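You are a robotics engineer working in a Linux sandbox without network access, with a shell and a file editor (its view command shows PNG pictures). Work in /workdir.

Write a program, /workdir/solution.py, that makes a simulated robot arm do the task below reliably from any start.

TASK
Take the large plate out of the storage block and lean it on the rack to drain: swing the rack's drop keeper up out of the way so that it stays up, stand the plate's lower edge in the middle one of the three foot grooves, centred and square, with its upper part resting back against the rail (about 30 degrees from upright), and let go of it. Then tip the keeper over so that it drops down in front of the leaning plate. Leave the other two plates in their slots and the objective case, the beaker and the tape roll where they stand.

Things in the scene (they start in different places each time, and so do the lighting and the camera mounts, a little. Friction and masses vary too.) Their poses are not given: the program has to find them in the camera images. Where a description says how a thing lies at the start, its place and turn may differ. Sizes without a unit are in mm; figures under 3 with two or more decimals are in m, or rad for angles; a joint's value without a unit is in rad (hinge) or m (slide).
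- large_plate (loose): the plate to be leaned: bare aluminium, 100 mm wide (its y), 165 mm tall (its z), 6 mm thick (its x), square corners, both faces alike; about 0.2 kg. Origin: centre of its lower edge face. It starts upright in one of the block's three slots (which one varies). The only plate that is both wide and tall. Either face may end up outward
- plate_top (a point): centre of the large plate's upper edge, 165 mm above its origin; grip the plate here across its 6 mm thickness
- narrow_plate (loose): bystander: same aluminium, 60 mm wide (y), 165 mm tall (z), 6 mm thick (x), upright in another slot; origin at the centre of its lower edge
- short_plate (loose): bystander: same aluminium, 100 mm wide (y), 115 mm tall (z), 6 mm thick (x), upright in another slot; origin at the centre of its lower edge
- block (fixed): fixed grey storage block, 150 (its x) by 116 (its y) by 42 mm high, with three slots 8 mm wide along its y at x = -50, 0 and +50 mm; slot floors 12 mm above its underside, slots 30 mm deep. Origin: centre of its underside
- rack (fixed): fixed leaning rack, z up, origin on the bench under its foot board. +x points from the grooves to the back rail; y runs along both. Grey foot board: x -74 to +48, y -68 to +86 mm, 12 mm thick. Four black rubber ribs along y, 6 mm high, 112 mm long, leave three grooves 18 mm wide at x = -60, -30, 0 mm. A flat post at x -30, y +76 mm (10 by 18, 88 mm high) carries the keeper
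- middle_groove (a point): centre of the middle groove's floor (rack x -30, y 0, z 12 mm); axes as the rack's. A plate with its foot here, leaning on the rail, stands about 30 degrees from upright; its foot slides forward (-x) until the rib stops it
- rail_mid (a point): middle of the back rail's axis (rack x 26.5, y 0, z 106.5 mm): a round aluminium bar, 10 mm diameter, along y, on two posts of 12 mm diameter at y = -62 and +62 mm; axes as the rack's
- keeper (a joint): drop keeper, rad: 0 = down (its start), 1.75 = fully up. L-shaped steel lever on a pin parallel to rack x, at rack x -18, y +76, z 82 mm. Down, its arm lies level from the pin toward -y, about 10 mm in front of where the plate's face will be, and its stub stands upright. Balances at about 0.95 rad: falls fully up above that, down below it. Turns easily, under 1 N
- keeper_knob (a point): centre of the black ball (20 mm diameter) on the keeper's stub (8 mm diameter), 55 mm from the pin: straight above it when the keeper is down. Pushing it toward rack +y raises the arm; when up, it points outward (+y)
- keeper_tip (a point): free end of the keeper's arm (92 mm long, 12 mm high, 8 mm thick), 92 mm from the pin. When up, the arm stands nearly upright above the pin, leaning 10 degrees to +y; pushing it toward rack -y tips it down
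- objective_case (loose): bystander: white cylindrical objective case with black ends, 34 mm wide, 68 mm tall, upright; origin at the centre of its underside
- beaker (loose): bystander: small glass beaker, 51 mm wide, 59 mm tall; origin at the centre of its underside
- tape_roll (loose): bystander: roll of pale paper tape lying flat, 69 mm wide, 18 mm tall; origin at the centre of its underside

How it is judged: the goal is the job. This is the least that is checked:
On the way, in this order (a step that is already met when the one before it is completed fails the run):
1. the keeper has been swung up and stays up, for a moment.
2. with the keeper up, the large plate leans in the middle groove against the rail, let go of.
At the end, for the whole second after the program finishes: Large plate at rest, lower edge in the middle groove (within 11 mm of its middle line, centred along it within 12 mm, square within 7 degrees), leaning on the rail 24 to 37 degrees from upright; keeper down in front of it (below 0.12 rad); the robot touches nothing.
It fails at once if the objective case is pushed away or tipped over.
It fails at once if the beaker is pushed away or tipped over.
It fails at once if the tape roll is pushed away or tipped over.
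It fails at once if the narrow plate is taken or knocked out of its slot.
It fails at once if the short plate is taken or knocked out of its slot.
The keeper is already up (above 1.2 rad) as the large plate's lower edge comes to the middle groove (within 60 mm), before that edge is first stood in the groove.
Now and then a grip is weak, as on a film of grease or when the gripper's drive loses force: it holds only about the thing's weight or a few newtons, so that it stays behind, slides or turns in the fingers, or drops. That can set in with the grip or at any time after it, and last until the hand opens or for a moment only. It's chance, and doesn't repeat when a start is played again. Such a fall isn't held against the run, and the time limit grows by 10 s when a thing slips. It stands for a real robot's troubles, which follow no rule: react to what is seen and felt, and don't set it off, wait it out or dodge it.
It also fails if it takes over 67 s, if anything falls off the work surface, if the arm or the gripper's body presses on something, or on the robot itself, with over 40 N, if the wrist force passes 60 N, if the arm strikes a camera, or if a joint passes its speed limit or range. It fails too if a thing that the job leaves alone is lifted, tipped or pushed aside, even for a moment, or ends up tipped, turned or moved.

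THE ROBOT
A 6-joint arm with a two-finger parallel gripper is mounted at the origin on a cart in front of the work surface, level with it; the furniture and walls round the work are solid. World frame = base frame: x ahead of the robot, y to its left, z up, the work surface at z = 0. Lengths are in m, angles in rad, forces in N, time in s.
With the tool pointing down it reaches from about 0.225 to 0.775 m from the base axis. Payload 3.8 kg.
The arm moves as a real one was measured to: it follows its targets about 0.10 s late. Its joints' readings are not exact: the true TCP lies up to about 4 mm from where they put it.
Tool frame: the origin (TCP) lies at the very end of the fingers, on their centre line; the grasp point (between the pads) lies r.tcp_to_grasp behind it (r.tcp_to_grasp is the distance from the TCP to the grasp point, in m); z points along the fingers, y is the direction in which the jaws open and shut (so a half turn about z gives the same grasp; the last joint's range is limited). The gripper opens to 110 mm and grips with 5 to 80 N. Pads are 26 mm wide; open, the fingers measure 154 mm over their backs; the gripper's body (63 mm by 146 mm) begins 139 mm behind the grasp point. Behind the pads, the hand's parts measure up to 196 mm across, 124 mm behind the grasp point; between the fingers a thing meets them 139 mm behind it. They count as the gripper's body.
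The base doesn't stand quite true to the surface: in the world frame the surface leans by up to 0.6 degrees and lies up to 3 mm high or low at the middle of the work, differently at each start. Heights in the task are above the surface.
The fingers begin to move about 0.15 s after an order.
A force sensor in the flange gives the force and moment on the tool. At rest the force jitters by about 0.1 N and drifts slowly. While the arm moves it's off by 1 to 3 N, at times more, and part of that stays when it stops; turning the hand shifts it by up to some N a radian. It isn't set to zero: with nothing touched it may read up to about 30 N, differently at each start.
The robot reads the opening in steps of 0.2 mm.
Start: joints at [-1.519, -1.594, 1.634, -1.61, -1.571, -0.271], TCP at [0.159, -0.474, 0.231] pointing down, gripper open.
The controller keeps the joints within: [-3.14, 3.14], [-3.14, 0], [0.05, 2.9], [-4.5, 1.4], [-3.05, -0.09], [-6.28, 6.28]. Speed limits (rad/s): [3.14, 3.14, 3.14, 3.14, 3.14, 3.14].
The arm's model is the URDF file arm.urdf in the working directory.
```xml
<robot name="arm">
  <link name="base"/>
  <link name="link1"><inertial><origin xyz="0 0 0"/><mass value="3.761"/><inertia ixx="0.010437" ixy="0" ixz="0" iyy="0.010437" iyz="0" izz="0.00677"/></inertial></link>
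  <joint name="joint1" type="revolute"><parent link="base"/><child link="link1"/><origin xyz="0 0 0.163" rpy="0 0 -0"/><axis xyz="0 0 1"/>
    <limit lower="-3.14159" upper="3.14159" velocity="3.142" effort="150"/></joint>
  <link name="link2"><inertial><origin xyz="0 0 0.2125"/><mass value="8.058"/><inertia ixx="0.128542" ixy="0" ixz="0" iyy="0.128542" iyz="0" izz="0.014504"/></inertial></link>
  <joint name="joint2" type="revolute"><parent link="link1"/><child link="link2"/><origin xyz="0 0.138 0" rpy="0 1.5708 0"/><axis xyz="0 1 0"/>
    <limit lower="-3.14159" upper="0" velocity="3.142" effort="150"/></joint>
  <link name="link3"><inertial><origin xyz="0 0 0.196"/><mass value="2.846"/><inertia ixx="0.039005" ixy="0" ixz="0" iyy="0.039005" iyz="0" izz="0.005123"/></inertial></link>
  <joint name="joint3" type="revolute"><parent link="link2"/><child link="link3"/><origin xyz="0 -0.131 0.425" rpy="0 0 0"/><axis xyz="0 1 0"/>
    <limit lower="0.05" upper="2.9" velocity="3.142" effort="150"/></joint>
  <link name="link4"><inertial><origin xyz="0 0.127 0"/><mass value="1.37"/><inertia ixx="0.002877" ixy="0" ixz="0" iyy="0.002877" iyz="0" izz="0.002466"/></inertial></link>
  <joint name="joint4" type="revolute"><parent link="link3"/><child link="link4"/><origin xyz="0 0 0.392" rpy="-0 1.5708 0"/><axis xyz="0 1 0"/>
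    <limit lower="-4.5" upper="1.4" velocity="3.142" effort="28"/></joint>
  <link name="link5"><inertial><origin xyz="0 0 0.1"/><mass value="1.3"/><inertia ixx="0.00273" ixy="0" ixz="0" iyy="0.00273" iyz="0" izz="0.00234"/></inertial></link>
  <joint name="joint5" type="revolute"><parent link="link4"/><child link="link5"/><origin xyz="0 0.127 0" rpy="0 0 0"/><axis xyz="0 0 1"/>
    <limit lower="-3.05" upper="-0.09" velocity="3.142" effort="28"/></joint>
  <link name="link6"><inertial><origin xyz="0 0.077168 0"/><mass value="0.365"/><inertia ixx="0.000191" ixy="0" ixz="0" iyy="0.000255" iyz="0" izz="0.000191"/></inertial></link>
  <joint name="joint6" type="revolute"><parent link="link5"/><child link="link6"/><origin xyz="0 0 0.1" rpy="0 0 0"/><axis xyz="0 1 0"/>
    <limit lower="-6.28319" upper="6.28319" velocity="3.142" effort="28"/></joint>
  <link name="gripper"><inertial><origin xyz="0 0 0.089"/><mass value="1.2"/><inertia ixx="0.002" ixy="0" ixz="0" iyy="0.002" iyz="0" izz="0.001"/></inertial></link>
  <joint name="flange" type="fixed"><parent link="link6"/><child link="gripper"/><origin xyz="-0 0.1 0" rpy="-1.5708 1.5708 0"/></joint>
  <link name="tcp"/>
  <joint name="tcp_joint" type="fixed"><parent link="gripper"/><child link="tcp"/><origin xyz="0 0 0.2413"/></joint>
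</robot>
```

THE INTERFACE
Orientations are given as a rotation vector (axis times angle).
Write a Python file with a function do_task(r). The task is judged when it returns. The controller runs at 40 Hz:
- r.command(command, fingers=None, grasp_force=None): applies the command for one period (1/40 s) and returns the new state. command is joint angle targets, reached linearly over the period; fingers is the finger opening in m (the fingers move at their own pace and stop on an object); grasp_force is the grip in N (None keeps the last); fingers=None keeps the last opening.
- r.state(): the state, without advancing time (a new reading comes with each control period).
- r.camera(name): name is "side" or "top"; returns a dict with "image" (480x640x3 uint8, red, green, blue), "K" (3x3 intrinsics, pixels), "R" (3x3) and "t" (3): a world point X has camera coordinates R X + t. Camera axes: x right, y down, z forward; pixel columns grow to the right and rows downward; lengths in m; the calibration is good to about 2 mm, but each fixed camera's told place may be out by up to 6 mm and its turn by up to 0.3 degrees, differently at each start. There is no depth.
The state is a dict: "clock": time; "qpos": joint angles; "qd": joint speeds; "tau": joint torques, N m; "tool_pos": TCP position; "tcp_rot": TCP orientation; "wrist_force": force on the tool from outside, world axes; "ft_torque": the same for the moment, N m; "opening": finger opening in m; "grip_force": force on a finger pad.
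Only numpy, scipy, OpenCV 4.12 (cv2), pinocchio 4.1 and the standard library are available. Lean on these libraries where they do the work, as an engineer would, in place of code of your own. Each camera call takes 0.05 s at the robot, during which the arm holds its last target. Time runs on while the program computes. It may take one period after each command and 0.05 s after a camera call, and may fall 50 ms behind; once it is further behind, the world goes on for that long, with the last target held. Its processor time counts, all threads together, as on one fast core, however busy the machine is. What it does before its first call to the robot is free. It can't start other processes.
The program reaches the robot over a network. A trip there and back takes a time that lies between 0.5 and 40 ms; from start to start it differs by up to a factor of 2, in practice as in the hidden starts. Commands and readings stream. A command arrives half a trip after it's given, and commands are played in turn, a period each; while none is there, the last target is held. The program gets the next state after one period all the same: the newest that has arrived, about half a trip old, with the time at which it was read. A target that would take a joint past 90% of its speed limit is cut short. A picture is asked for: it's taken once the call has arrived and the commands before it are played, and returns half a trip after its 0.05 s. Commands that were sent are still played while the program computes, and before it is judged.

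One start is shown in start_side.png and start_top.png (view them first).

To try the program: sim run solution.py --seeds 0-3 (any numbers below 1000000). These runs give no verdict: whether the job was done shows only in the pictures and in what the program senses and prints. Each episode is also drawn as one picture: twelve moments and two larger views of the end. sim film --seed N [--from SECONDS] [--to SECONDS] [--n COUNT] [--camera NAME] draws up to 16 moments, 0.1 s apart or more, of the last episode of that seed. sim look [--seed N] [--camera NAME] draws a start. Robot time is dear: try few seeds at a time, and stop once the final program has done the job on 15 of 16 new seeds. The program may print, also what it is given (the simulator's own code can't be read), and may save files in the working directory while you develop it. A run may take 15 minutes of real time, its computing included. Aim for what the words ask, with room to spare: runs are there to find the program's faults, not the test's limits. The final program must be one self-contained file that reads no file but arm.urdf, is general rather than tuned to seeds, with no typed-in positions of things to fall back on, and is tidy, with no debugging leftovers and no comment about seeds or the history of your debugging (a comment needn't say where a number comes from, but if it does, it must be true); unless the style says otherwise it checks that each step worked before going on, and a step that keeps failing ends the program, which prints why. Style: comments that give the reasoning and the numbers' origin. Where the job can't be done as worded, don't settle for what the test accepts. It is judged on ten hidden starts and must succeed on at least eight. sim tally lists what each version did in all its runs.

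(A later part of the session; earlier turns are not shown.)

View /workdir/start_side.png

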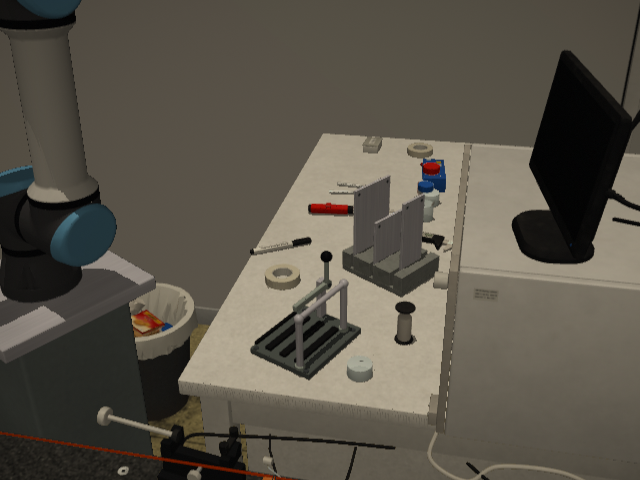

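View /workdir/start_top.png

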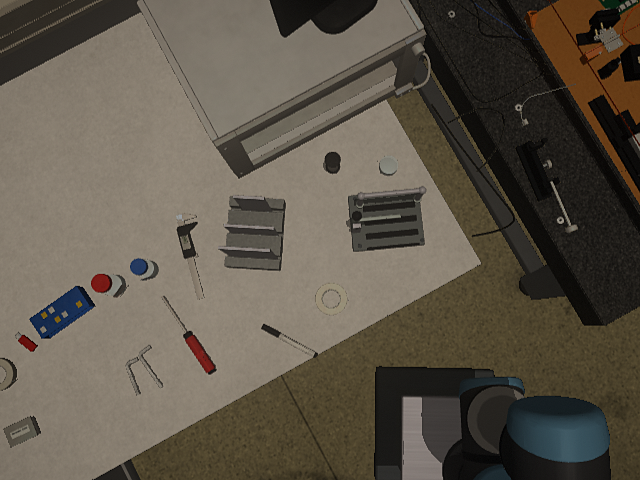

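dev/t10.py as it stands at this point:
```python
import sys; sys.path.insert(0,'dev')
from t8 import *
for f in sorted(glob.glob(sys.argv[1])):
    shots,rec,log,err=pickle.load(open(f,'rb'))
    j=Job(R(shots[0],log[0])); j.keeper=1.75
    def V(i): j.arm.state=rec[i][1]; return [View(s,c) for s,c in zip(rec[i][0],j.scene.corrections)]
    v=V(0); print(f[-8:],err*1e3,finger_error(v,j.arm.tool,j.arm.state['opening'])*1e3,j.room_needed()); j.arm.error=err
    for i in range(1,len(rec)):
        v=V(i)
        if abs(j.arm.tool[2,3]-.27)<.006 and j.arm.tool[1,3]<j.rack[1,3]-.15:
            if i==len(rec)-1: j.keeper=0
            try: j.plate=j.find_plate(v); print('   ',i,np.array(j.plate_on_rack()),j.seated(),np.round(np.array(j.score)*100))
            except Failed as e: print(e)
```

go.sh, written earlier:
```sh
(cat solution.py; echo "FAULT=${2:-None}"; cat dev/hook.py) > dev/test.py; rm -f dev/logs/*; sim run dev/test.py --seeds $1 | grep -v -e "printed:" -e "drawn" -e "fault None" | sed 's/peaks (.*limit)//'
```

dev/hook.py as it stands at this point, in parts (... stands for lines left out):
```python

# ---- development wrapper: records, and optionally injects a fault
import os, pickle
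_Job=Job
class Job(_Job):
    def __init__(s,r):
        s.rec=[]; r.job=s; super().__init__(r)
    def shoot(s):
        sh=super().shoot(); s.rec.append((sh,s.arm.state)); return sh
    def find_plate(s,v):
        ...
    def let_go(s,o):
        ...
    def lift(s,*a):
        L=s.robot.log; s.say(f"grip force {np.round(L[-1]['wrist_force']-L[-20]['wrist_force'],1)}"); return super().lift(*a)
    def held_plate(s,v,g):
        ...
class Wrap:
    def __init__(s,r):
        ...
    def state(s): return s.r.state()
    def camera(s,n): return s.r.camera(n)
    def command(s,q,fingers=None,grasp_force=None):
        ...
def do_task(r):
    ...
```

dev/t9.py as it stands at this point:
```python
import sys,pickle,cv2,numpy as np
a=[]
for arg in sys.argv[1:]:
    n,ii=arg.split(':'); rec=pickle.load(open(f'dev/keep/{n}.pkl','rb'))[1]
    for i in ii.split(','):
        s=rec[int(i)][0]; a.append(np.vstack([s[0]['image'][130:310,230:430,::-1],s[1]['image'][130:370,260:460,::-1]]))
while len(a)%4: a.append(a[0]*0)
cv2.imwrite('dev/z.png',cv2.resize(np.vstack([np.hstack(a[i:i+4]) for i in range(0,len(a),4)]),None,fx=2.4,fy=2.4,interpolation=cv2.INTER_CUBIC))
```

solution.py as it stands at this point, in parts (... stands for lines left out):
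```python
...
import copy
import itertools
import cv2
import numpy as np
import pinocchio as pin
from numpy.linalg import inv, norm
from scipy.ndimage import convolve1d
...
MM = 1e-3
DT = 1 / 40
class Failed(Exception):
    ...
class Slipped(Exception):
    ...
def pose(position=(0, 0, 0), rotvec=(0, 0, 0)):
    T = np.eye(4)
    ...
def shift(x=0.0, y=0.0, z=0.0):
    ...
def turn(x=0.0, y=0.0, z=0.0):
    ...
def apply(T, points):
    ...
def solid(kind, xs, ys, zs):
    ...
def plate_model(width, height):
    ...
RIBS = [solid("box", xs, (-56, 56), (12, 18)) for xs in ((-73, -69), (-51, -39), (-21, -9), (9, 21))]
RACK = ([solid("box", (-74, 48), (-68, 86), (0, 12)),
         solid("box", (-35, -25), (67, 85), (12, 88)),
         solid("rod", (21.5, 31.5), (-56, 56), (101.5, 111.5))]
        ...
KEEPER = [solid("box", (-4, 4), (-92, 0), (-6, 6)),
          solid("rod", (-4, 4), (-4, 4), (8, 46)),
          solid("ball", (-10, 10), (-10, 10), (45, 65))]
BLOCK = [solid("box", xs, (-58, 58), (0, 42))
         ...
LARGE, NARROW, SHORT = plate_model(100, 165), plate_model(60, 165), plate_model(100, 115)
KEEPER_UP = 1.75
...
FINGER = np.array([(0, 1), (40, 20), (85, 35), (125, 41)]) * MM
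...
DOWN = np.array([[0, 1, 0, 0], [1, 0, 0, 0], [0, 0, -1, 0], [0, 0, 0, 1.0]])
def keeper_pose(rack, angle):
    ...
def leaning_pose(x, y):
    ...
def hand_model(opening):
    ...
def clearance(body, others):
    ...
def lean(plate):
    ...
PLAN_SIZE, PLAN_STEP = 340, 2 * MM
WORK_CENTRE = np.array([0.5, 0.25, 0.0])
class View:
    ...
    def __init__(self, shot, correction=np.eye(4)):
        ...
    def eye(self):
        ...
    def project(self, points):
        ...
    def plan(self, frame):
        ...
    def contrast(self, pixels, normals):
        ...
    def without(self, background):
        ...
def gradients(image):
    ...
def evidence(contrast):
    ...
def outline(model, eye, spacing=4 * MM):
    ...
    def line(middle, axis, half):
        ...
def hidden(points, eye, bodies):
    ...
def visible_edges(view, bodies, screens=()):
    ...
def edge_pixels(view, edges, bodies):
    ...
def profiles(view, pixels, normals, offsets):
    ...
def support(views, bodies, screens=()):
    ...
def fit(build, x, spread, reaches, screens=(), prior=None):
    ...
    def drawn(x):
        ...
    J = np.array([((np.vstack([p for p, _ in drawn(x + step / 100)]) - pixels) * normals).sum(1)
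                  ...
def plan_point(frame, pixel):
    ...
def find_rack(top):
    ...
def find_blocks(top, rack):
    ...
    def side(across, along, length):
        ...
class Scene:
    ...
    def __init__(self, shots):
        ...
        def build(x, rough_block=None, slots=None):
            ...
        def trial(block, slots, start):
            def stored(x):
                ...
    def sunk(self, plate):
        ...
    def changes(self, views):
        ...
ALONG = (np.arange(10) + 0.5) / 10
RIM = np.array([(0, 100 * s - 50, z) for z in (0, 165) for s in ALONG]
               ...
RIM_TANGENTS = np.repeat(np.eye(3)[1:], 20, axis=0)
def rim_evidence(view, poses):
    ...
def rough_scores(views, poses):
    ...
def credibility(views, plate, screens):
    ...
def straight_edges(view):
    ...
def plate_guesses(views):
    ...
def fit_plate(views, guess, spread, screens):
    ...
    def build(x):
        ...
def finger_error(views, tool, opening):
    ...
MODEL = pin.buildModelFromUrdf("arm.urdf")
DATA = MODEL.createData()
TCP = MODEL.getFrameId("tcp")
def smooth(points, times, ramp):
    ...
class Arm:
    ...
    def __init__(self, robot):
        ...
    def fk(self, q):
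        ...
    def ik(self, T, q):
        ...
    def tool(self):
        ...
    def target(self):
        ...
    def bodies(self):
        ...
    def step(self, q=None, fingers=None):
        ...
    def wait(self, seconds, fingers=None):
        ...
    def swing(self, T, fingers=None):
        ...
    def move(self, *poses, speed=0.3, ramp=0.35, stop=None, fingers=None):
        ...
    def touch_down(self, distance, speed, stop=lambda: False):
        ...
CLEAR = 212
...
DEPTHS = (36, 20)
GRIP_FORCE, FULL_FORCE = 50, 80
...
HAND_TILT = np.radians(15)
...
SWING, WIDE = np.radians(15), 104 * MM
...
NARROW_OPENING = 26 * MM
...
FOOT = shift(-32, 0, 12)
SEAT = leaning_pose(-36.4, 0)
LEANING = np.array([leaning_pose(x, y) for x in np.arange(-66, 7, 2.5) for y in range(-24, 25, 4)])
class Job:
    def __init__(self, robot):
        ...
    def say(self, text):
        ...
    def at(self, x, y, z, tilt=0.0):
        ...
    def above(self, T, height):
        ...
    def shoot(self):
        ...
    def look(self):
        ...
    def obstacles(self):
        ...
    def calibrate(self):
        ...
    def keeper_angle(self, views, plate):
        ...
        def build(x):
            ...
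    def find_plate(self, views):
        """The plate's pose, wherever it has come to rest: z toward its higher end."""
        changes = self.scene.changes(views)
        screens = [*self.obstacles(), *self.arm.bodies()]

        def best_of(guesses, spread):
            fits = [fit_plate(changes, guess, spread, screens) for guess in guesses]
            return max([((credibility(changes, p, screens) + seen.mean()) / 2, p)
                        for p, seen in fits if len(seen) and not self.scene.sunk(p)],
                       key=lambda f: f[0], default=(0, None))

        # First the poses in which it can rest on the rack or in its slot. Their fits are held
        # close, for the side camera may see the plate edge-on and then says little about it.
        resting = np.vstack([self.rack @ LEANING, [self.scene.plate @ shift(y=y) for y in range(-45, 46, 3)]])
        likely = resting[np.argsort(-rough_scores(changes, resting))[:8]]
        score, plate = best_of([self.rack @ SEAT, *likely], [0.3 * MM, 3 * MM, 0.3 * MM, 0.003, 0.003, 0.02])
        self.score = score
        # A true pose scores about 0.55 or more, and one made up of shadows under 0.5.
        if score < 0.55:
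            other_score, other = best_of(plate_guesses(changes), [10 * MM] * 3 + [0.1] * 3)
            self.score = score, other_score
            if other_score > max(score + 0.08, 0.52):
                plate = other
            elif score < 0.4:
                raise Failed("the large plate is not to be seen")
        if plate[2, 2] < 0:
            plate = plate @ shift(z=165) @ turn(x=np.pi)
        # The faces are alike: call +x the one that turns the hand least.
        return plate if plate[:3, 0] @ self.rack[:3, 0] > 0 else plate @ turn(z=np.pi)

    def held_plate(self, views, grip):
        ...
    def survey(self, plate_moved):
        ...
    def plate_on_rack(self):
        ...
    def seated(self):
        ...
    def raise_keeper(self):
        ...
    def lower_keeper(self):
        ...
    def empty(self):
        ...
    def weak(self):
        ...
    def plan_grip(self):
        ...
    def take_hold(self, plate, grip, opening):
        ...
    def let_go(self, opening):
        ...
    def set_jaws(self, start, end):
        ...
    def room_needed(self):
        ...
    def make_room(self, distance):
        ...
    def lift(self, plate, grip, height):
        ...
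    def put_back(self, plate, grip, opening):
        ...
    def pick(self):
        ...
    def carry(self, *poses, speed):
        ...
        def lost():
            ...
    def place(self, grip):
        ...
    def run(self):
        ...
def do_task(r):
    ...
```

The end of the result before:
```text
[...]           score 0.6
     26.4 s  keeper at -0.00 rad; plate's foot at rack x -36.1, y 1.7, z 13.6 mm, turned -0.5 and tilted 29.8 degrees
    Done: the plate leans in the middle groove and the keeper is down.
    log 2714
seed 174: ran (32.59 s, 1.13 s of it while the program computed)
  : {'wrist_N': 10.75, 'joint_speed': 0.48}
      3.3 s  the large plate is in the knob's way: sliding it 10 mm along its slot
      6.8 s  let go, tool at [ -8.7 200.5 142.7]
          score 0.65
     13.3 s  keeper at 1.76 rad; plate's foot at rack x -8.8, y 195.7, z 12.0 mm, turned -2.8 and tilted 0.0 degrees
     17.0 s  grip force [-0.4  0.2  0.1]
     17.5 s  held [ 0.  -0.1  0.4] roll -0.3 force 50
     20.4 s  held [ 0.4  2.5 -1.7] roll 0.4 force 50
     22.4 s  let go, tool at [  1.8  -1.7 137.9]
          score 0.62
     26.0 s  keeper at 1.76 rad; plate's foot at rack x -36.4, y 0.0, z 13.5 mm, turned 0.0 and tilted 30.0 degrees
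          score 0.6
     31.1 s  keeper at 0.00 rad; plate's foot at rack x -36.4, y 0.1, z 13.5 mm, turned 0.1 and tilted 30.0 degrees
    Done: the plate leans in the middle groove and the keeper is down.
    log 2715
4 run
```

```bash
cd /workdir; sed -i 's/^import os, pickle/import os, pickle; np.set_printoptions(suppress=True)/' dev/hook.py; bash dev/go.sh 200-209 'lambda g:(round(g.choice([g.uniform(0.1,1.8),g.uniform(0.9,1.8),g.uniform(2.9,4.6)]),2),)+[(9,.0057),(.06,.0066),(.35,.007),(.35,.007)][g.integers(4)]' | grep -v "grip force"
```

```text
seed 200: ran (36.47 s, 2.09 s of it while the program computed)
  : {'wrist_N': 6.48, 'joint_speed': 0.44}
    fault (np.float64(0.8), 0.35, 0.007)
      8.5 s  keeper at 1.75 rad; plate's foot at rack x -29.5, y 206.9, z 12.0 mm, turned -6.7 and tilted 0.0 degrees
     12.6 s  held [ 0.   0.9 -0.2] roll 0.3 force 50
     12.7 s  INJECT, tool at [-29. 207. 161.]
     13.2 s  let go, tool at [-29.3 206.8 174. ]
     14.4 s  the grip was weak, so the plate was set down again
          score 0.62
     16.3 s  keeper at 1.75 rad; plate's foot at rack x -30.8, y 195.2, z 12.0 mm, turned -6.5 and tilted -0.0 degrees
     20.4 s  held [0.  0.5 0. ] roll 0.4 force 50
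     23.4 s  held [ 0.4 -0.9  0.1] roll 0.2 force 50
     25.2 s  let go, tool at [  1.3   1.4 137.6]
          score [0.52 0.61]
     28.8 s  keeper at 1.75 rad; plate's foot at rack x -29.6, y -0.6, z 10.2 mm, turned 0.5 and tilted 27.2 degrees
          score [0.51 0.59]
     34.4 s  keeper at -0.00 rad; plate's foot at rack x -29.5, y -0.6, z 10.2 mm, turned 0.5 and tilted 27.2 degrees
    Done: the plate leans in the middle groove and the keeper is down.
    log 2805
seed 201: ran (32.23 s, 1.14 s of it while the program computed)
  : {'wrist_N': 14.52, 'joint_speed': 0.44}
    fault (np.float64(0.63), 0.06, 0.0066)
      3.2 s  the large plate is in the knob's way: sliding it 10 mm along its slot
      6.4 s  INJECT, tool at [-27. 192. 145.]
      6.7 s  let go, tool at [-27.8 198.7 142.5]
          score 0.67
     13.2 s  keeper at 1.75 rad; plate's foot at rack x -27.6, y 199.5, z 12.0 mm, turned 5.0 and tilted 0.0 degrees
     17.3 s  held [ 0. -0. -0.] roll -0.4 force 50
     20.2 s  held [ 0.1 -0.6 -0.1] roll -0.0 force 50
     22.1 s  let go, tool at [  1.5   0.6 137.5]
          score 0.59
     25.6 s  keeper at 1.75 rad; plate's foot at rack x -36.5, y -0.5, z 13.5 mm, turned -0.1 and tilted 30.0 degrees
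          score 0.58
     30.7 s  keeper at -0.01 rad; plate's foot at rack x -36.5, y -0.1, z 13.5 mm, turned -0.0 and tilted 30.0 degrees
    Done: the plate leans in the middle groove and the keeper is down.
    log 2807
seed 202: ran (34.71 s, 1.34 s of it while the program computed)
  : {'wrist_N': 9.74, 'joint_speed': 0.44}
    fault (np.float64(0.95), 0.06, 0.0066)
      8.5 s  keeper at 1.74 rad; plate's foot at rack x 97.5, y 155.8, z 12.0 mm, turned -29.6 and tilted -0.0 degrees
     12.4 s  let go, tool at [ 97.4 155.8 141. ]
     12.7 s  INJECT, tool at [ 97. 156. 141.]
     13.7 s  the grip was weak, so the plate was set down again
          score 0.56
     15.6 s  keeper at 1.74 rad; plate's foot at rack x 97.7, y 156.1, z 12.0 mm, turned -29.7 and tilted 0.0 degrees
     19.8 s  held [ 0.   0.1 -1. ] roll 0.0 force 50
     22.6 s  held [ 0.4  0.1 -0.9] roll 0.2 force 50
     24.5 s  let go, tool at [  1.5   0.3 137.8]
          score 0.62
     28.1 s  keeper at 1.74 rad; plate's foot at rack x -36.5, y -1.4, z 13.5 mm, turned 0.1 and tilted 30.0 degrees
          score 0.61
     33.2 s  keeper at -0.01 rad; plate's foot at rack x -36.5, y -1.3, z 13.5 mm, turned 0.1 and tilted 30.0 degrees
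    Done: the plate leans in the middle groove and the keeper is down.
    log 2809
seed 203: ran (36.38 s, 1.27 s of it while the program computed)
  : {'wrist_N': 4.26, 'joint_speed': 0.44}
    fault (np.float64(1.46), 9, 0.0057)
      8.5 s  keeper at 1.74 rad; plate's foot at rack x -72.2, y 319.2, z 12.0 mm, turned -18.2 and tilted -0.0 degrees
     12.8 s  let go, tool at [-72.2 319.2 141. ]
     13.6 s  INJECT, tool at [-72. 319. 147.]
     14.1 s  the grip was weak, so the plate was set down again
          score 0.75
     16.4 s  keeper at 1.74 rad; plate's foot at rack x -72.2, y 318.9, z 12.0 mm, turned -18.3 and tilted 0.0 degrees
     21.0 s  held [ 0.   0.5 -0.6] roll -0.2 force 50
     24.4 s  held [ 0.3 -1.1  1.1] roll 0.1 force 33
     26.1 s  let go, tool at [  1.1   1.3 138.5]
          score 0.69
     29.7 s  keeper at 1.74 rad; plate's foot at rack x -36.1, y -0.6, z 13.6 mm, turned 0.2 and tilted 29.8 degrees
          score 0.66
     34.9 s  keeper at -0.00 rad; plate's foot at rack x -36.1, y -0.6, z 13.6 mm, turned 0.2 and tilted 29.8 degrees
    Done: the plate leans in the middle groove and the keeper is down.
    log 2810
seed 204: ran (35.33 s, 1.16 s of it while the program computed)
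  : {'wrist_N': 11.91, 'joint_speed': 0.44}
    fault (np.float64(0.51), 0.35, 0.007)
      8.3 s  keeper at 1.75 rad; plate's foot at rack x -82.9, y 200.8, z 12.0 mm, turned 8.3 and tilted -0.0 degrees
     12.2 s  INJECT, tool at [-83. 201. 149.]
     12.4 s  held [0.  1.  0.6] roll -0.8 force 0
     12.9 s  let go, tool at [-82.8 200.9 160.9]
     14.2 s  the grip was weak, so the plate was set down again
          score 0.74
     16.1 s  keeper at 1.75 rad; plate's foot at rack x -83.0, y 201.6, z 12.0 mm, turned 8.2 and tilted 0.0 degrees
     20.3 s  held [ 0.  -0.4 -1.2] roll -1.3 force 50
     23.2 s  held [ 0.3 -1.9  0.3] roll -0.5 force 50
     25.1 s  let go, tool at [  1.3   0.7 137.5]
          score 0.68
     28.6 s  keeper at 1.75 rad; plate's foot at rack x -36.1, y 0.6, z 13.5 mm, turned 0.3 and tilted 29.9 degrees
          score 0.66
     33.8 s  keeper at -0.00 rad; plate's foot at rack x -36.1, y 0.5, z 13.5 mm, turned 0.4 and tilted 29.9 degrees
    Done: the plate leans in the middle groove and the keeper is down.
    log 2844
seed 205: ran (40.72 s, 1.25 s of it while the program computed)
  : {'wrist_N': 18.0, 'joint_speed': 0.44}
    fault (np.float64(1.37), 0.06, 0.0066)
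      8.5 s  keeper at 1.75 rad; plate's foot at rack x -96.5, y 277.7, z 12.0 mm, turned 5.0 and tilted -0.0 degrees
     12.8 s  held [ 0.   0.7 -0.5] roll -0.8 force 50
     13.4 s  INJECT, tool at [-96. 278. 223.]
     17.4 s  let go, tool at [-96.5 277.6 142.6]
     18.6 s  the grip was weak, so the plate was set down again
          score 0.62
     20.9 s  keeper at 1.75 rad; plate's foot at rack x -96.6, y 280.0, z 12.0 mm, turned 5.7 and tilted 0.0 degrees
     25.3 s  held [0.  1.7 0.6] roll 0.9 force 50
     28.6 s  held [ 0.4 -2.  -0.4] roll 0.0 force 50
     30.4 s  let go, tool at [  1.4   2.  137.7]
          score 0.69
     34.0 s  keeper at 1.74 rad; plate's foot at rack x -35.9, y -0.9, z 13.5 mm, turned 0.5 and tilted 29.9 degrees
          score 0.68
     39.2 s  keeper at 0.00 rad; plate's foot at rack x -35.9, y -0.9, z 13.5 mm, turned 0.6 and tilted 29.9 degrees
    Done: the plate leans in the middle groove and the keeper is down.
    log 2847
seed 206: ran (35.24 s, 1.02 s of it while the program computed)
  : {'wrist_N': 9.54, 'joint_speed': 0.44}
    fault (np.float64(0.97), 0.35, 0.007)
      8.3 s  keeper at 1.75 rad; plate's foot at rack x -211.9, y 203.1, z 12.0 mm, turned 24.0 and tilted 0.0 degrees
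     12.4 s  let go, tool at [-211.9  203.1  141. ]
     12.7 s  INJECT, tool at [-212.  203.  141.]
     13.6 s  the grip was weak, so the plate was set down again
          score 0.56
     15.7 s  keeper at 1.75 rad; plate's foot at rack x -208.1, y 194.7, z 12.0 mm, turned 23.1 and tilted 0.1 degrees
     19.9 s  held [ 0.3  7.4 -0.1] roll 0.2 force 50
     23.1 s  held [-0.   9.4 -1.3] roll 0.6 force 50
     25.0 s  let go, tool at [  1.8  -8.2 139.2]
          score 0.57
     28.6 s  keeper at 1.75 rad; plate's foot at rack x -36.5, y 1.1, z 13.6 mm, turned -0.2 and tilted 29.9 degrees
          score 0.61
     33.7 s  keeper at -0.01 rad; plate's foot at rack x -36.5, y 1.0, z 13.6 mm, turned -0.3 and tilted 29.9 degrees
    Done: the plate leans in the middle groove and the keeper is down.
    log 2860
seed 207: ran (27.5 s, 1.06 s of it while the program computed)
  : {'wrist_N': 14.27, 'joint_speed': 0.44}
    fault (np.float64(1.71), 0.06, 0.0066)
      8.4 s  keeper at 1.75 rad; plate's foot at rack x 114.3, y 164.8, z 12.0 mm, turned -23.8 and tilted 0.0 degrees
     12.5 s  held [ 0.   0.1 -0.6] roll 0.1 force 50
     13.4 s  INJECT, tool at [114. 165. 324.]
     15.4 s  held [ 0.3 -0.8 -0.6] roll -0.3 force 80
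     17.3 s  let go, tool at [  1.5   0.2 137.9]
          score 0.62
     20.9 s  keeper at 1.75 rad; plate's foot at rack x -36.1, y -0.3, z 13.6 mm, turned -0.1 and tilted 29.9 degrees
          score 0.62
     26.0 s  keeper at -0.01 rad; plate's foot at rack x -36.5, y -0.6, z 13.6 mm, turned -0.1 and tilted 30.1 degrees
    Done: the plate leans in the middle groove and the keeper is down.
    log 2868
seed 208: ran (34.79 s, 1.14 s of it while the program computed)
  : {'wrist_N': 11.3, 'joint_speed': 0.44}
    fault (np.float64(0.71), 0.35, 0.007)
      8.4 s  keeper at 1.74 rad; plate's foot at rack x -64.5, y 176.3, z 12.0 mm, turned 21.3 and tilted 0.0 degrees
     12.3 s  INJECT, tool at [-65. 176. 161.]
     12.4 s  held [0.2 1.2 0.5] roll -0.1 force 50
     12.9 s  let go, tool at [-64.5 176.4 160.9]
     14.1 s  the grip was weak, so the plate was set down again
          score 0.56
     15.9 s  keeper at 1.74 rad; plate's foot at rack x -63.2, y 173.1, z 12.0 mm, turned 21.2 and tilted 0.0 degrees
     20.0 s  held [0.2 1.8 1. ] roll -0.1 force 50
     22.8 s  held [0.1 4.8 1.4] roll 0.3 force 50
     24.6 s  let go, tool at [  1.   -4.2 137.5]
          score 0.64
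     28.2 s  keeper at 1.74 rad; plate's foot at rack x -36.4, y 0.1, z 13.5 mm, turned 0.1 and tilted 30.0 degrees
          score 0.63
     33.3 s  keeper at -0.01 rad; plate's foot at rack x -36.5, y -0.1, z 13.5 mm, turned 0.1 and tilted 30.0 degrees
    Done: the plate leans in the middle groove and the keeper is down.
    log 2877
seed 209: ran (17.77 s, 1.21 s of it while the program computed)
  : {'wrist_N': 4.19, 'joint_speed': 0.44}
    fault (np.float64(1.78), 0.35, 0.007)
      8.3 s  keeper at 1.74 rad; plate's foot at rack x -90.7, y 240.7, z 12.0 mm, turned 7.4 and tilted 0.0 degrees
     12.6 s  held [ 0.   2.2 -0.6] roll -0.1 force 50
     13.6 s  INJECT, tool at [-91. 241. 335.]
     14.2 s  the plate dropped on the way
          score [0.16 0.65]
     15.9 s  keeper at 1.74 rad; plate's foot at rack x -60.0, y 186.3, z 46.4 mm, turned -68.0 and tilted 71.5 degrees
    Stopped: the plate has fallen over, and its top edge cannot be gripped.
    log 2880
10 run
```

```bash
cd /workdir; cp dev/logs/* dev/keep/; python3 - <<'E'
import pickle,numpy as np
np.set_printoptions(precision=1,suppress=True,linewidth=240)
for n in (2809,2810,2860):
    log=pickle.load(open(f'dev/keep/{n}.pkl','rb'))[2]; i=[k for k,s in enumerate(log) if s['grip_force']>0][0]
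    print(np.array([[s['opening']*1e3,s['grip_force']] for s in log[i-2:i+26]]).T)
log=pickle.load(open(f'dev/keep/2810.pkl','rb'))[2]; print(np.array([s['grip_force'] for s in log if 20<s['clock']<26.3][::5]))
s=open('solution.py').read()
def rep(a,b):
    global s
    assert a in s,a
    s=s.replace(a,b)
def span(a,b,new):
    global s
    i=s.index(a); j=s.index(b,i); s=s[:i]+new+s[j:]
span("        score, plate = best_of([self.rack @ SEAT, *likely]","        if plate[2, 2] < 0:",'''        close = [0.3 * MM, 3 * MM, 0.3 * MM, 0.003, 0.003, 0.02]
        score, plate = best_of(likely, close)
        # A near tie goes to where it was meant to be put or last stood.
        expected_score, expected = best_of([self.rack @ SEAT, self.plate], close)
        if expected_score > score - 0.02:
            score, plate = expected_score, expected
        self.score = score
        # A true pose scores about 0.5 or more, and one made up of shadows less.
        if score < 0.5:
            other_score, other = best_of(plate_guesses(changes), [10 * MM] * 3 + [0.1] * 3)
            self.score = score, other_score
            if other_score > max(score + 0.12, 0.52):
                plate = other
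            elif score < 0.4:
                raise Failed("the large plate is not to be seen")
''')
open('solution.py','w').write(s)
E
python3 dev/t10.py 'dev/keep/28*'; python3 dev/t9.py 2805:3,6 2860:1,2
```

View /workdir/dev/z.png

```text
[[3.9 3.9 3.9 3.9 3.9 3.9 3.9 3.9 3.9 3.9 3.9 3.9 3.9 3.9 3.9 3.9 3.9 3.9 3.9 3.9 3.9 3.9 3.9 3.9 3.9 3.9 3.9 3.9]
 [0.  0.  0.7 0.2 0.2 0.3 0.3 0.4 0.2 0.3 0.2 0.2 0.3 0.5 0.4 0.4 0.4 0.5 0.6 0.4 0.3 0.2 0.2 0.1 0.1 0.  0.  0. ]]
[[3.9 3.9 3.9 3.9 3.9 3.9 3.9 3.9 3.9 3.9 3.9 3.9 3.9 3.9 3.9 3.9 3.9 3.9 3.9 3.9 3.9 3.9 3.9 3.9 3.9 3.9 3.9 3.9]
 [0.  0.  0.6 0.3 0.2 0.3 0.4 0.2 0.3 0.2 0.2 0.3 0.4 0.5 0.4 0.5 0.5 0.5 0.5 0.3 0.3 0.2 0.1 0.1 0.1 0.  0.  0. ]]
[[3.9 3.9 3.9 3.9 3.9 3.9 3.9 3.9 3.9 3.9 3.9 3.9 3.9 3.9 3.9 3.9 3.9 3.9 3.9 3.9 3.9 3.9 3.9 3.9 3.9 3.9 3.9 3.9]
 [0.  0.  0.5 0.3 0.2 0.3 0.2 0.2 0.3 0.2 0.2 0.2 0.3 0.5 0.5 0.5 0.6 0.7 0.7 0.7 0.5 0.4 0.2 0.1 0.1 0.  0.  0. ]]
[ 0.   0.  50.  50.  50.  50.  50.  50.  50.  50.  50.  50.  50.  50.  50.  50.  50.  50.  50.  50.  50.  50.  50.  50.  50.  50.  33.5 32.9 32.9 32.9 32.9 32.9 32.9 32.9 32.9 32.9 32.9 32.9 32.9 32.9 32.9 32.9 32.9 32.9 32.9 32.9 32.9
 32.9 32.9]
2805.pkl [-1.2  1.6  0.4] [-1.2  1.6  0.4] 0
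    1 [-29.5 206.7  12.   -6.7  -0. ] False 67.0
    3 [-30.8 195.2  12.   -6.5  -0. ] False 62.0
    6 [-36.3  -0.5  13.5   0.4  29.9] True 52.0
    7 [-36.3  -0.2  13.5   0.3  29.9] True 51.0
2807.pkl [3.9 4.2 3.4] [3.9 4.2 3.4] 10
    1 [-27.6 199.5  12.    5.    0. ] False 70.0
    4 [-36.5  -0.5  13.5  -0.1  30. ] True 59.0
    5 [-36.5  -0.1  13.5  -0.   30. ] True 59.0
2809.pkl [2.3 2.7 4.4] [2.3 2.7 4.4] 0
    1 [ 97.5 155.7  12.  -29.9  -0. ] False 57.0
    2 [ 97.5 155.8  12.  -30.1   0. ] False 55.0
    5 [-36.5  -1.4  13.5   0.1  30. ] True 62.0
    6 [-36.5  -1.4  13.5   0.2  30. ] True 62.0
2810.pkl [-0.5  5.5 -0.1] [-0.5  5.5 -0.1] 0
    1 [-72.  319.5  12.  -18.   -0. ] False 75.0
    2 [-72.  319.2  12.  -18.1   0. ] False 75.0
    5 [-36.4  -0.4  13.5   0.2  29.9] True 68.0
    6 [-36.5  -0.3  13.6   0.3  29.9] True 67.0
2844.pkl [ 2.4 -0.6  1. ] [ 2.4 -0.6  1. ] 0
    1 [-82.9 200.9  12.    8.3  -0. ] False 74.0
    3 [-83.  201.5  12.    8.2   0. ] False 74.0
    6 [-36.4  -0.3  13.5   0.6  30. ] True 66.0
    7 [-36.4  -0.1  13.5   0.5  30. ] True 65.0
2847.pkl [-0.   0.6  1.2] [-0.   0.6  1.2] 0
    1 [-96.7 280.6  12.    4.8   0. ] False 60.0
    3 [-96.6 280.1  12.    5.5   0. ] False 63.0
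    6 [-36.3  -0.6  13.4   0.6  30. ] True 69.0
    7 [-36.2  -0.7  13.4   0.8  30.1] True 69.0
2860.pkl [-0.2 -0.3  3.4] [-0.2 -0.3  3.4] 0
    1 [-211.8  202.9   12.    24.     0. ] False 57.0
    2 [-211.8  203.    12.    24.     0.1] False 54.0
    5 [-36.5   1.1  13.6  -0.2  29.9] True 57.0
    6 [-36.5   1.1  13.6  -0.3  29.9] True 63.0
2868.pkl [-3.2 -0.8  0.2] [-3.2 -0.8  0.2] 0
    1 [114.3 164.9  12.  -23.3   0. ] False 67.0
    4 [-36.4  -0.6  13.5  -0.1  30.1] True 62.0
    5 [-36.5  -0.7  13.6  -0.1  30.1] True 62.0
2877.pkl [ 4.9 -1.   0.9] [ 4.9 -1.   0.9] 0
    1 [-64.4 176.   12.   21.5  -0. ] False 53.0
    3 [-64.5 176.4  12.   21.3   0. ] False 56.0
    6 [-36.4   0.1  13.5   0.1  30. ] True 64.0
    7 [-36.5  -0.1  13.5   0.1  30. ] True 65.0
2880.pkl [ 1.3 -1.   1.8] [ 1.3 -1.   1.8] 0
    1 [-90.7 240.7  12.    7.4   0. ] False 59.0
    3 [-60.1 186.2  46.4 -68.   71.5] False [18. 65.]
```

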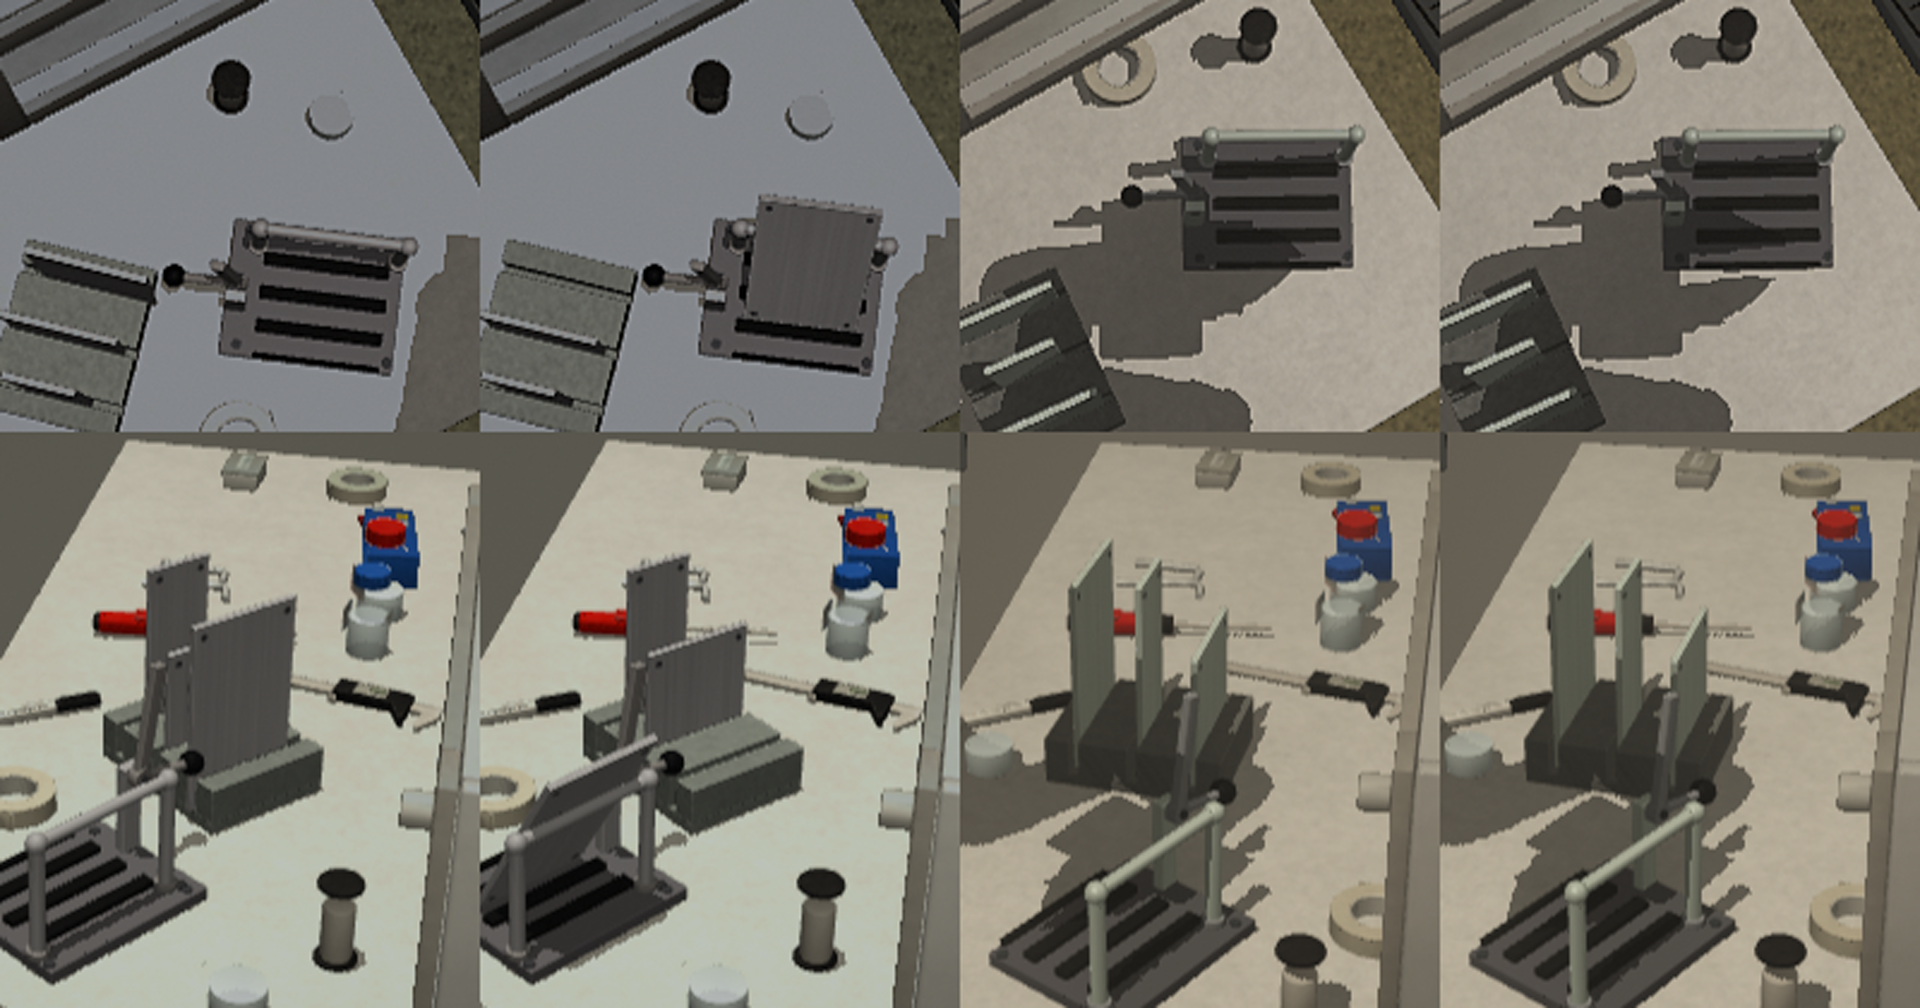

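```bash
cd /workdir; python3 - <<'E'
import pickle,numpy as np
np.set_printoptions(precision=1,suppress=True,linewidth=240)
for n in (2809,2810,2860,2844):
    log=pickle.load(open(f'dev/keep/{n}.pkl','rb'))[2]; i=[k for k,s in enumerate(log) if s['grip_force']>3][0]
    print(np.array([[s['opening']*1e3,s['grip_force']] for s in log[i-2:i+30]]).T)
E
sed -n '/^# -* task/,$p' solution.py
```

```text
[[ 8.9  6.9  4.9  3.9  3.9  3.9  3.9  3.9  3.9  3.7  4.9  5.5  5.5  5.5  5.5  5.5  5.5  5.5  5.5  5.5  5.5  5.5  5.5  5.5  5.5  5.5  5.5  5.5  5.5  5.5  5.5  5.5]
 [ 0.4  0.  21.1 50.  50.  50.  50.  50.  50.  50.2 20.6 11.1  8.9  8.3  8.   8.   7.9  7.9  7.9  7.9  7.9  7.9  7.9  7.9  7.9  7.9  7.9  7.9  7.9  7.9  7.9  7.9]]
[[ 8.9  6.9  4.9  3.9  3.9  3.9  3.9  3.9  3.9  3.9  4.1  5.1  5.7  5.7  5.7  5.7  5.7  5.7  5.7  5.7  5.7  5.7  5.7  5.7  5.7  5.7  5.7  5.7  5.7  5.7  5.7  5.7]
 [ 0.   0.  21.3 50.  50.  50.  50.  50.  50.  50.  37.3 15.3  6.7  4.8  4.3  4.1  4.   4.   4.   3.9  3.9  3.9  3.9  3.9  3.9  3.9  3.9  3.9  3.9  3.9  3.9  3.9]]
[[ 8.9  6.9  4.9  3.9  3.9  3.9  3.9  3.9  3.9  3.9  3.9  4.3  4.3  4.5  4.5  4.5  4.5  4.5  4.5  4.5  4.5  4.5  4.5  4.5  4.5  4.5  4.5  4.5  4.5  4.5  4.5  4.5]
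 [ 0.   0.1 20.8 50.  50.  50.  50.  50.  50.  50.  42.7 33.8 31.2 30.4 30.1 30.  29.9 29.9 29.9 29.9 29.9 29.9 29.9 29.9 29.9 29.9 29.9 29.9 29.9 29.9 29.9 29.9]]
[[ 8.9  6.9  4.9  3.9  3.9  3.9  3.9  3.9  3.9  3.9  3.9  3.9  3.9  3.9  3.9  3.9  3.9  3.9  3.9  3.9  3.9  3.9  3.9  3.9  3.9  3.9  3.9  3.9  3.9  3.9  3.9  5.3]
 [ 0.   0.  21.4 50.  50.  50.  50.  50.  50.  50.  50.  50.  50.  50.  50.  50.  50.  50.  50.  50.  50.  50.  50.  50.  50.  50.  50.  50.  50.  50.  50.  13. ]]
# -------------------------------------------------------------------- task
# Height in mm at which finger tips and the carried plate's foot travel. The stored plates and
# the raised keeper reach 177; the rest allows for a plate that has slid in the fingers.
CLEAR = 212
# Grip depths in mm. The deep one keeps the tips 10 mm above the rail with the plate seated;
# the shallow one clears the rail even with the plate in the front groove.
DEPTHS = (36, 20)
GRIP_FORCE, FULL_FORCE = 50, 80
# The hand stops at this tilt and the opening rear finger lowers the plate the rest of the way
# on to the rail. Tilted further, the gripper's body can meet the oven behind the rack.
HAND_TILT = np.radians(15)
# The jaws' opening that leaves the top edge of a plate free when it leans 15 degrees more than
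# the hand: 43 mm for the lean, 3 for its thickness and 6 to spare, on each side.
SWING, WIDE = np.radians(15), 104 * MM
# The opening for an upright plate, which leaves the fingers' backs 12 mm from its neighbours.
NARROW_OPENING = 26 * MM
# In the rack's frame: where the foot is set down (7 mm from the front rib, toward which it
# slides), and the pose in which the plate then rests against that rib and the rail.
FOOT = shift(-32, 0, 12)
SEAT = leaning_pose(-36.4, 0)
LEANING = np.array([leaning_pose(x, y) for x in np.arange(-66, 7, 2.5) for y in range(-24, 25, 4)])


class Job:
    def __init__(self, robot):
        self.robot = robot
        self.arm = Arm(robot)
        self.scene = Scene(self.shoot())
        self.rack = self.scene.rack
        self.plate = self.scene.plate
        self.keeper = 0.0

    def say(self, text):
        print(f"{self.arm.state['clock']:5.1f} s  {text}")

    def at(self, x, y, z, tilt=0.0):
        """Tool pose in the rack's frame, pointing down, with the jaws opening along its x."""
        return self.rack @ shift(x, y, z) @ turn(y=tilt) @ DOWN

    def above(self, T, height):
        """The same pose, raised to at least the given height in mm above the bench."""
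        return pose((0, 0, max(0, self.rack[2, 3] + height * MM - T[2, 3]))) @ T

    # ---- looking
    def shoot(self):
        return [self.robot.camera(name) for name in ("top", "side")]

    def look(self):
        self.arm.wait(0.2)
        return [View(shot, c) for shot, c in zip(self.shoot(), self.scene.corrections)]

    def obstacles(self):
        return [*self.scene.fixed, (KEEPER, keeper_pose(self.rack, self.keeper))]

    def calibrate(self):
        """Measure the arm's error against the cameras, over the rack where it matters."""
        # Tilted to the right, the hand hides its finger tips from neither camera.
        for y, tilt in ((40, 0.5), (0, 0.6), (-40, 0.4)):
            spot = self.at(-18, y, CLEAR)[:3, 3]
            self.arm.swing(pose(spot) @ turn(x=tilt) @ DOWN, fingers=0.03)
            self.arm.wait(0.1)
            error = finger_error(self.look(), self.arm.tool, self.arm.state["opening"])
            if error is not None:
                self.arm.error = error
                return
        raise Failed("the cameras cannot see the fingers")

    def keeper_angle(self, views, plate):
        screens = [*self.scene.fixed, *self.arm.bodies(), (LARGE, plate)]

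        def build(x):
            return views, [(KEEPER, keeper_pose(self.rack, x[0]))]

        rough = max(np.linspace(0, KEEPER_UP, 22), key=lambda a: (support(*build([a]), screens) - 0.3).sum())
        return fit(build, [rough], [0.1], (3, 2, 1.5), screens)[0]

    def find_plate(self, views):
        """The plate's pose, wherever it has come to rest: z toward its higher end."""
        changes = self.scene.changes(views)
        screens = [*self.obstacles(), *self.arm.bodies()]

        def best_of(guesses, spread):
            fits = [fit_plate(changes, guess, spread, screens) for guess in guesses]
            return max([((credibility(changes, p, screens) + seen.mean()) / 2, p)
                        for p, seen in fits if len(seen) and not self.scene.sunk(p)],
                       key=lambda f: f[0], default=(0, None))

        # First the poses in which it can rest on the rack or in its slot. Their fits are held
        # close, for the side camera may see the plate edge-on and then says little about it.
        resting = np.vstack([self.rack @ LEANING, [self.scene.plate @ shift(y=y) for y in range(-45, 46, 3)]])
        likely = resting[np.argsort(-rough_scores(changes, resting))[:8]]
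        close = [0.3 * MM, 3 * MM, 0.3 * MM, 0.003, 0.003, 0.02]
        score, plate = best_of(likely, close)
        # A near tie goes to where it was meant to be put or last stood.
        expected_score, expected = best_of([self.rack @ SEAT, self.plate], close)
        if expected_score > score - 0.02:
            score, plate = expected_score, expected
        self.score = score
        # A true pose scores about 0.5 or more, and one made up of shadows less.
        if score < 0.5:
            other_score, other = best_of(plate_guesses(changes), [10 * MM] * 3 + [0.1] * 3)
            self.score = score, other_score
            if other_score > max(score + 0.12, 0.52):
                plate = other
            elif score < 0.4:
                raise Failed("the large plate is not to be seen")
        if plate[2, 2] < 0:
            plate = plate @ shift(z=165) @ turn(x=np.pi)
        # The faces are alike: call +x the one that turns the hand least.
        return plate if plate[:3, 0] @ self.rack[:3, 0] > 0 else plate @ turn(z=np.pi)

    def held_plate(self, views, grip):
        """The gripped plate's pose. The pads fix its plane, but it can slide and turn in that."""
        changes = self.scene.changes(views)
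        screens = [*self.obstacles(), *self.arm.bodies()]
        expected = self.arm.tool @ inv(grip)
        pivot = grip @ pose((0, 0, -self.robot.tcp_to_grasp)) @ DOWN
        slides = np.array([pivot @ shift(0, y, z) for y in (-6, 0, 6) for z in range(-36, 37, 3)])
        rolls = np.array([turn(x=a) @ inv(pivot) for a in np.radians(np.arange(-24, 25, 2))])
        poses = expected @ (slides[:, None] @ rolls).reshape(-1, 4, 4)
        guesses = [expected, *poses[np.argsort(-rough_scores(changes, poses))[:4]]]
        spread = [0.5 * MM, 4 * MM, 4 * MM, 0.04, 0.003, 0.003]
        fits = [fit_plate(changes, guess, spread, screens) for guess in guesses]
        # A slip is believed only if it explains the pictures clearly better; more so if none was felt.
        scores = np.array([(seen - 0.25).sum() for _, seen in fits])
        scores[0] += 5 if self.arm.grasp_force == FULL_FORCE else 20
        return fits[scores.argmax()][0]

    def survey(self, plate_moved):
        """Stand aside, toward the robot's right and out of both cameras' way, and look."""
        aside = pose(self.rack[:3, 3] + (-0.05, -0.17, 0.27)) @ DOWN
        self.arm.move(self.above(self.arm.target, 240), aside)
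        views = self.look()
        if plate_moved:
            self.plate = self.find_plate(views)
        self.keeper = self.keeper_angle(views, self.plate)
        x, y, z, yaw, tilt = self.plate_on_rack()
        self.say(f"keeper at {self.keeper:.2f} rad; plate's foot at rack x {x:.1f}, y {y:.1f}, "
                 f"z {z:.1f} mm, turned {yaw:.1f} and tilted {tilt:.1f} degrees")

    def plate_on_rack(self):
        T = inv(self.rack) @ self.plate
        return (*T[:3, 3] / MM, np.degrees(np.arctan2(-T[0, 1], T[1, 1])), np.degrees(lean(T)))

    def seated(self):
        """Between the middle groove's ribs, below their tops, and well inside the task's limits."""
        x, y, z, yaw, tilt = self.plate_on_rack()
        return -39.5 < x < -24 and abs(y) < 8 and z < 17 and abs(yaw) < 4 and 25.5 < tilt < 34

    # ---- the keeper: pushed with the 26 mm wide side of the nearly closed fingers
    def raise_keeper(self):
        # Come down short of the knob, then follow it out and down to about 1.1 rad, past its
        # balance. The slope keeps the rising arm from jamming against the fingers' other side.
        y = 45 + 45 * np.sin(max(0, self.keeper))
        self.arm.move(self.above(self.arm.target, CLEAR), self.at(-18, y, CLEAR), fingers=0.004)
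        self.arm.move(self.at(-18, y, 127), speed=0.2)
        self.arm.move(self.at(-18, 98, 104), speed=0.08, ramp=0.2)
        self.arm.wait(0.2)
        self.arm.move(self.at(-18, 98, CLEAR), speed=0.2)

    def lower_keeper(self):
        # Come down beyond the arm's tip (y 98), then sweep it to about 0.75 rad, short of its
        # balance, staying above the knob (z 147), which rises behind the fingers.
        self.arm.move(self.at(-18, 118, 240), fingers=0.004)
        self.arm.move(self.at(-18, 118, 155), speed=0.2)
        self.arm.move(self.at(-18, 70, 150), self.at(-18, 28, 146), speed=0.1)

    # ---- the plate
    def empty(self):
        return self.arm.state["opening"] < 2 * MM

    def weak(self):
        return self.arm.state["grip_force"] < 0.9 * GRIP_FORCE

    def plan_grip(self):
        """How to take the plate by its top: (its pose once gripped, tool in its frame, opening)."""
        if self.plate[2, 2] < np.cos(np.radians(50)):
            raise Failed("the plate has fallen over, and its top edge cannot be gripped")
        # A plate leaning more than the hand should is pulled up by the closing jaws.
        tilt = lean(self.plate)
        pull = np.clip(abs(tilt) - HAND_TILT, 0, SWING)
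        gripped = self.plate @ turn(y=-np.sign(tilt) * pull)
        opening = np.interp(pull, (0, SWING), (NARROW_OPENING, WIDE))
        for y, depth in itertools.product((0, -25, 25), DEPTHS):
            grip = shift(0, y, 165 - depth) @ DOWN
            if min(clearance((hand_model(o), gripped @ grip), self.obstacles())
                   for o in np.linspace(6 * MM, opening, 6)) > 3 * MM:
                return gripped, grip, opening
        raise Failed("there is no room for the fingers at the plate's top edge")

    def take_hold(self, plate, grip, opening):
        arm = self.arm
        ready = plate @ grip @ shift(z=-55)
        arm.move(self.above(ready, 240), ready, fingers=opening)
        arm.move(plate @ grip, speed=0.1)
        arm.grasp_force = GRIP_FORCE
        self.set_jaws(opening, 0.0)
        arm.wait(0.2)

    def let_go(self, opening):
        self.set_jaws(6 * MM, opening)
        self.arm.move(self.arm.target @ shift(z=-55), speed=0.15)

    def set_jaws(self, start, end):
        """At 80 mm/s, so that a plate leaning on a finger follows it without a knock."""
        for opening in np.linspace(start, end, round(abs(end - start) / (2 * MM)) + 1):
            self.arm.step(fingers=opening)
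        self.arm.wait(0.25)

    def room_needed(self):
        """How far in mm the stored plate must slide along its slot to let the knob swing past."""
        for y in (0, 10, 20, 30):
            if all(clearance((KEEPER, keeper_pose(self.rack, a)), [(LARGE, self.plate @ shift(y=y))]) > MM
                   for a in np.linspace(0.9, KEEPER_UP, 6)):
                return y
        return 0

    def make_room(self, distance):
        plate, grip, opening = self.plan_grip()
        self.take_hold(plate, grip, opening)
        self.arm.move(*(plate @ shift(0, y, z) @ grip for y, z in ((0, 4), (distance, 4), (distance, 1))),
                      speed=0.04, ramp=0.2)
        self.let_go(opening)

    def lift(self, plate, grip, height):
        """Lift the gripped plate straight up. False as soon as the grip proves weak."""
        arm = self.arm
        # A brisk first 20 mm tries the grip while the plate cannot leave its slot or the fingers.
        if self.weak() or not arm.move(shift(z=20) @ arm.target, speed=0.2, ramp=0.2, stop=self.weak):
            return False
        views = self.look()
        slide = (grip @ inv(arm.tool) @ self.held_plate(views, grip))[2, 3]
        if self.weak() or slide < -8 * MM:
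            return False
        return arm.move(self.above(shift(z=20) @ plate, height) @ grip, stop=self.weak)

    def put_back(self, plate, grip, opening):
        """Set a slipping plate down where it stood."""
        arm = self.arm
        arm.grasp_force = FULL_FORCE
        # Slowly from where a plate that has slid to the finger tips could meet the block's top.
        low = shift(z=70) @ plate @ grip
        if arm.target[2, 3] > low[2, 3]:
            arm.move(low, stop=self.empty)
        if not self.empty():
            arm.touch_down(max(0, arm.target[2, 3] - (plate @ grip)[2, 3]), 0.025, self.empty)
        self.let_go(opening)

    def pick(self):
        """Take the plate and raise it clear of what is in its way; returns the grip."""
        plate, grip, opening = self.plan_grip()
        x, y, _, yaw, _ = self.plate_on_rack()
        on_rack = -74 < x < 10 and abs(y) < 25 and abs(yaw) < 20
        self.take_hold(plate, grip, opening)
        if not self.lift(plate, grip, 50 if on_rack else CLEAR):
            self.put_back(plate, grip, opening)
            raise Slipped("the grip was weak, so the plate was set down again")
        return grip

    def carry(self, *poses, speed):
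        """Move with the plate. With nowhere to set it down, a weakening grip is only tightened."""
        def lost():
            if self.weak():
                self.arm.grasp_force = FULL_FORCE
            return self.empty()

        if not self.arm.move(*poses, speed=speed, ramp=0.45, stop=lost):
            raise Slipped("the plate dropped on the way")

    def place(self, grip):
        arm, foot = self.arm, self.rack @ FOOT
        # Already tilted on the way down, a plate that drops falls back against the rail.
        tilted = foot @ turn(y=HAND_TILT)
        hover = shift(z=45) @ tilted
        height = ((arm.target @ inv(grip))[2, 3] - self.rack[2, 3]) / MM
        self.carry(self.above(foot @ turn(y=HAND_TILT / 2), height) @ grip, hover @ grip, speed=0.3)
        # Allow for any slide or turn in the fingers; across its plane the pads know best.
        views = self.look()
        held = grip @ inv(arm.tool) @ self.held_plate(views, grip)
        grip = inv(pose((0, *held[1:3, 3]), (np.arctan2(held[2, 1], held[1, 1]), 0, 0))) @ grip
        self.carry(hover @ grip, shift(z=10) @ tilted @ grip, speed=0.12)
        # A weak grip slides rather than push back, so the result is judged by sight afterwards.
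        arm.touch_down(15 * MM, 0.015, self.empty)
        self.let_go(WIDE)

    def run(self):
        self.calibrate()
        distance = self.room_needed()
        if distance:
            self.say(f"the large plate is in the knob's way: sliding it {distance} mm along its slot")
            self.make_room(distance)
        raises = moves = 0
        while self.keeper < 1.2 or not self.seated():
            if self.keeper < 1.2:
                raises += 1
                if raises > 3:
                    raise Failed("the keeper does not stay up")
                self.raise_keeper()
                self.survey(plate_moved=moves > 0 or distance > 0)
            else:
                moves += 1
                if moves > 4:
                    raise Failed("the plate could not be brought to rest in the middle groove")
                try:
                    self.place(self.pick())
                except Slipped as how:
                    self.say(how)
                self.survey(plate_moved=True)
        for _ in range(3):
            self.lower_keeper()
            self.survey(plate_moved=True)
            if not self.seated():
                raise Failed("the plate moved as the keeper dropped")
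            if self.keeper < 0.1:
                return
        raise Failed("the keeper does not drop")


def do_task(r):
    try:
        Job(r).run()
        print("Done: the plate leans in the middle groove and the keeper is down.")
    except Failed as reason:
        print(f"Stopped: {reason}.")
```

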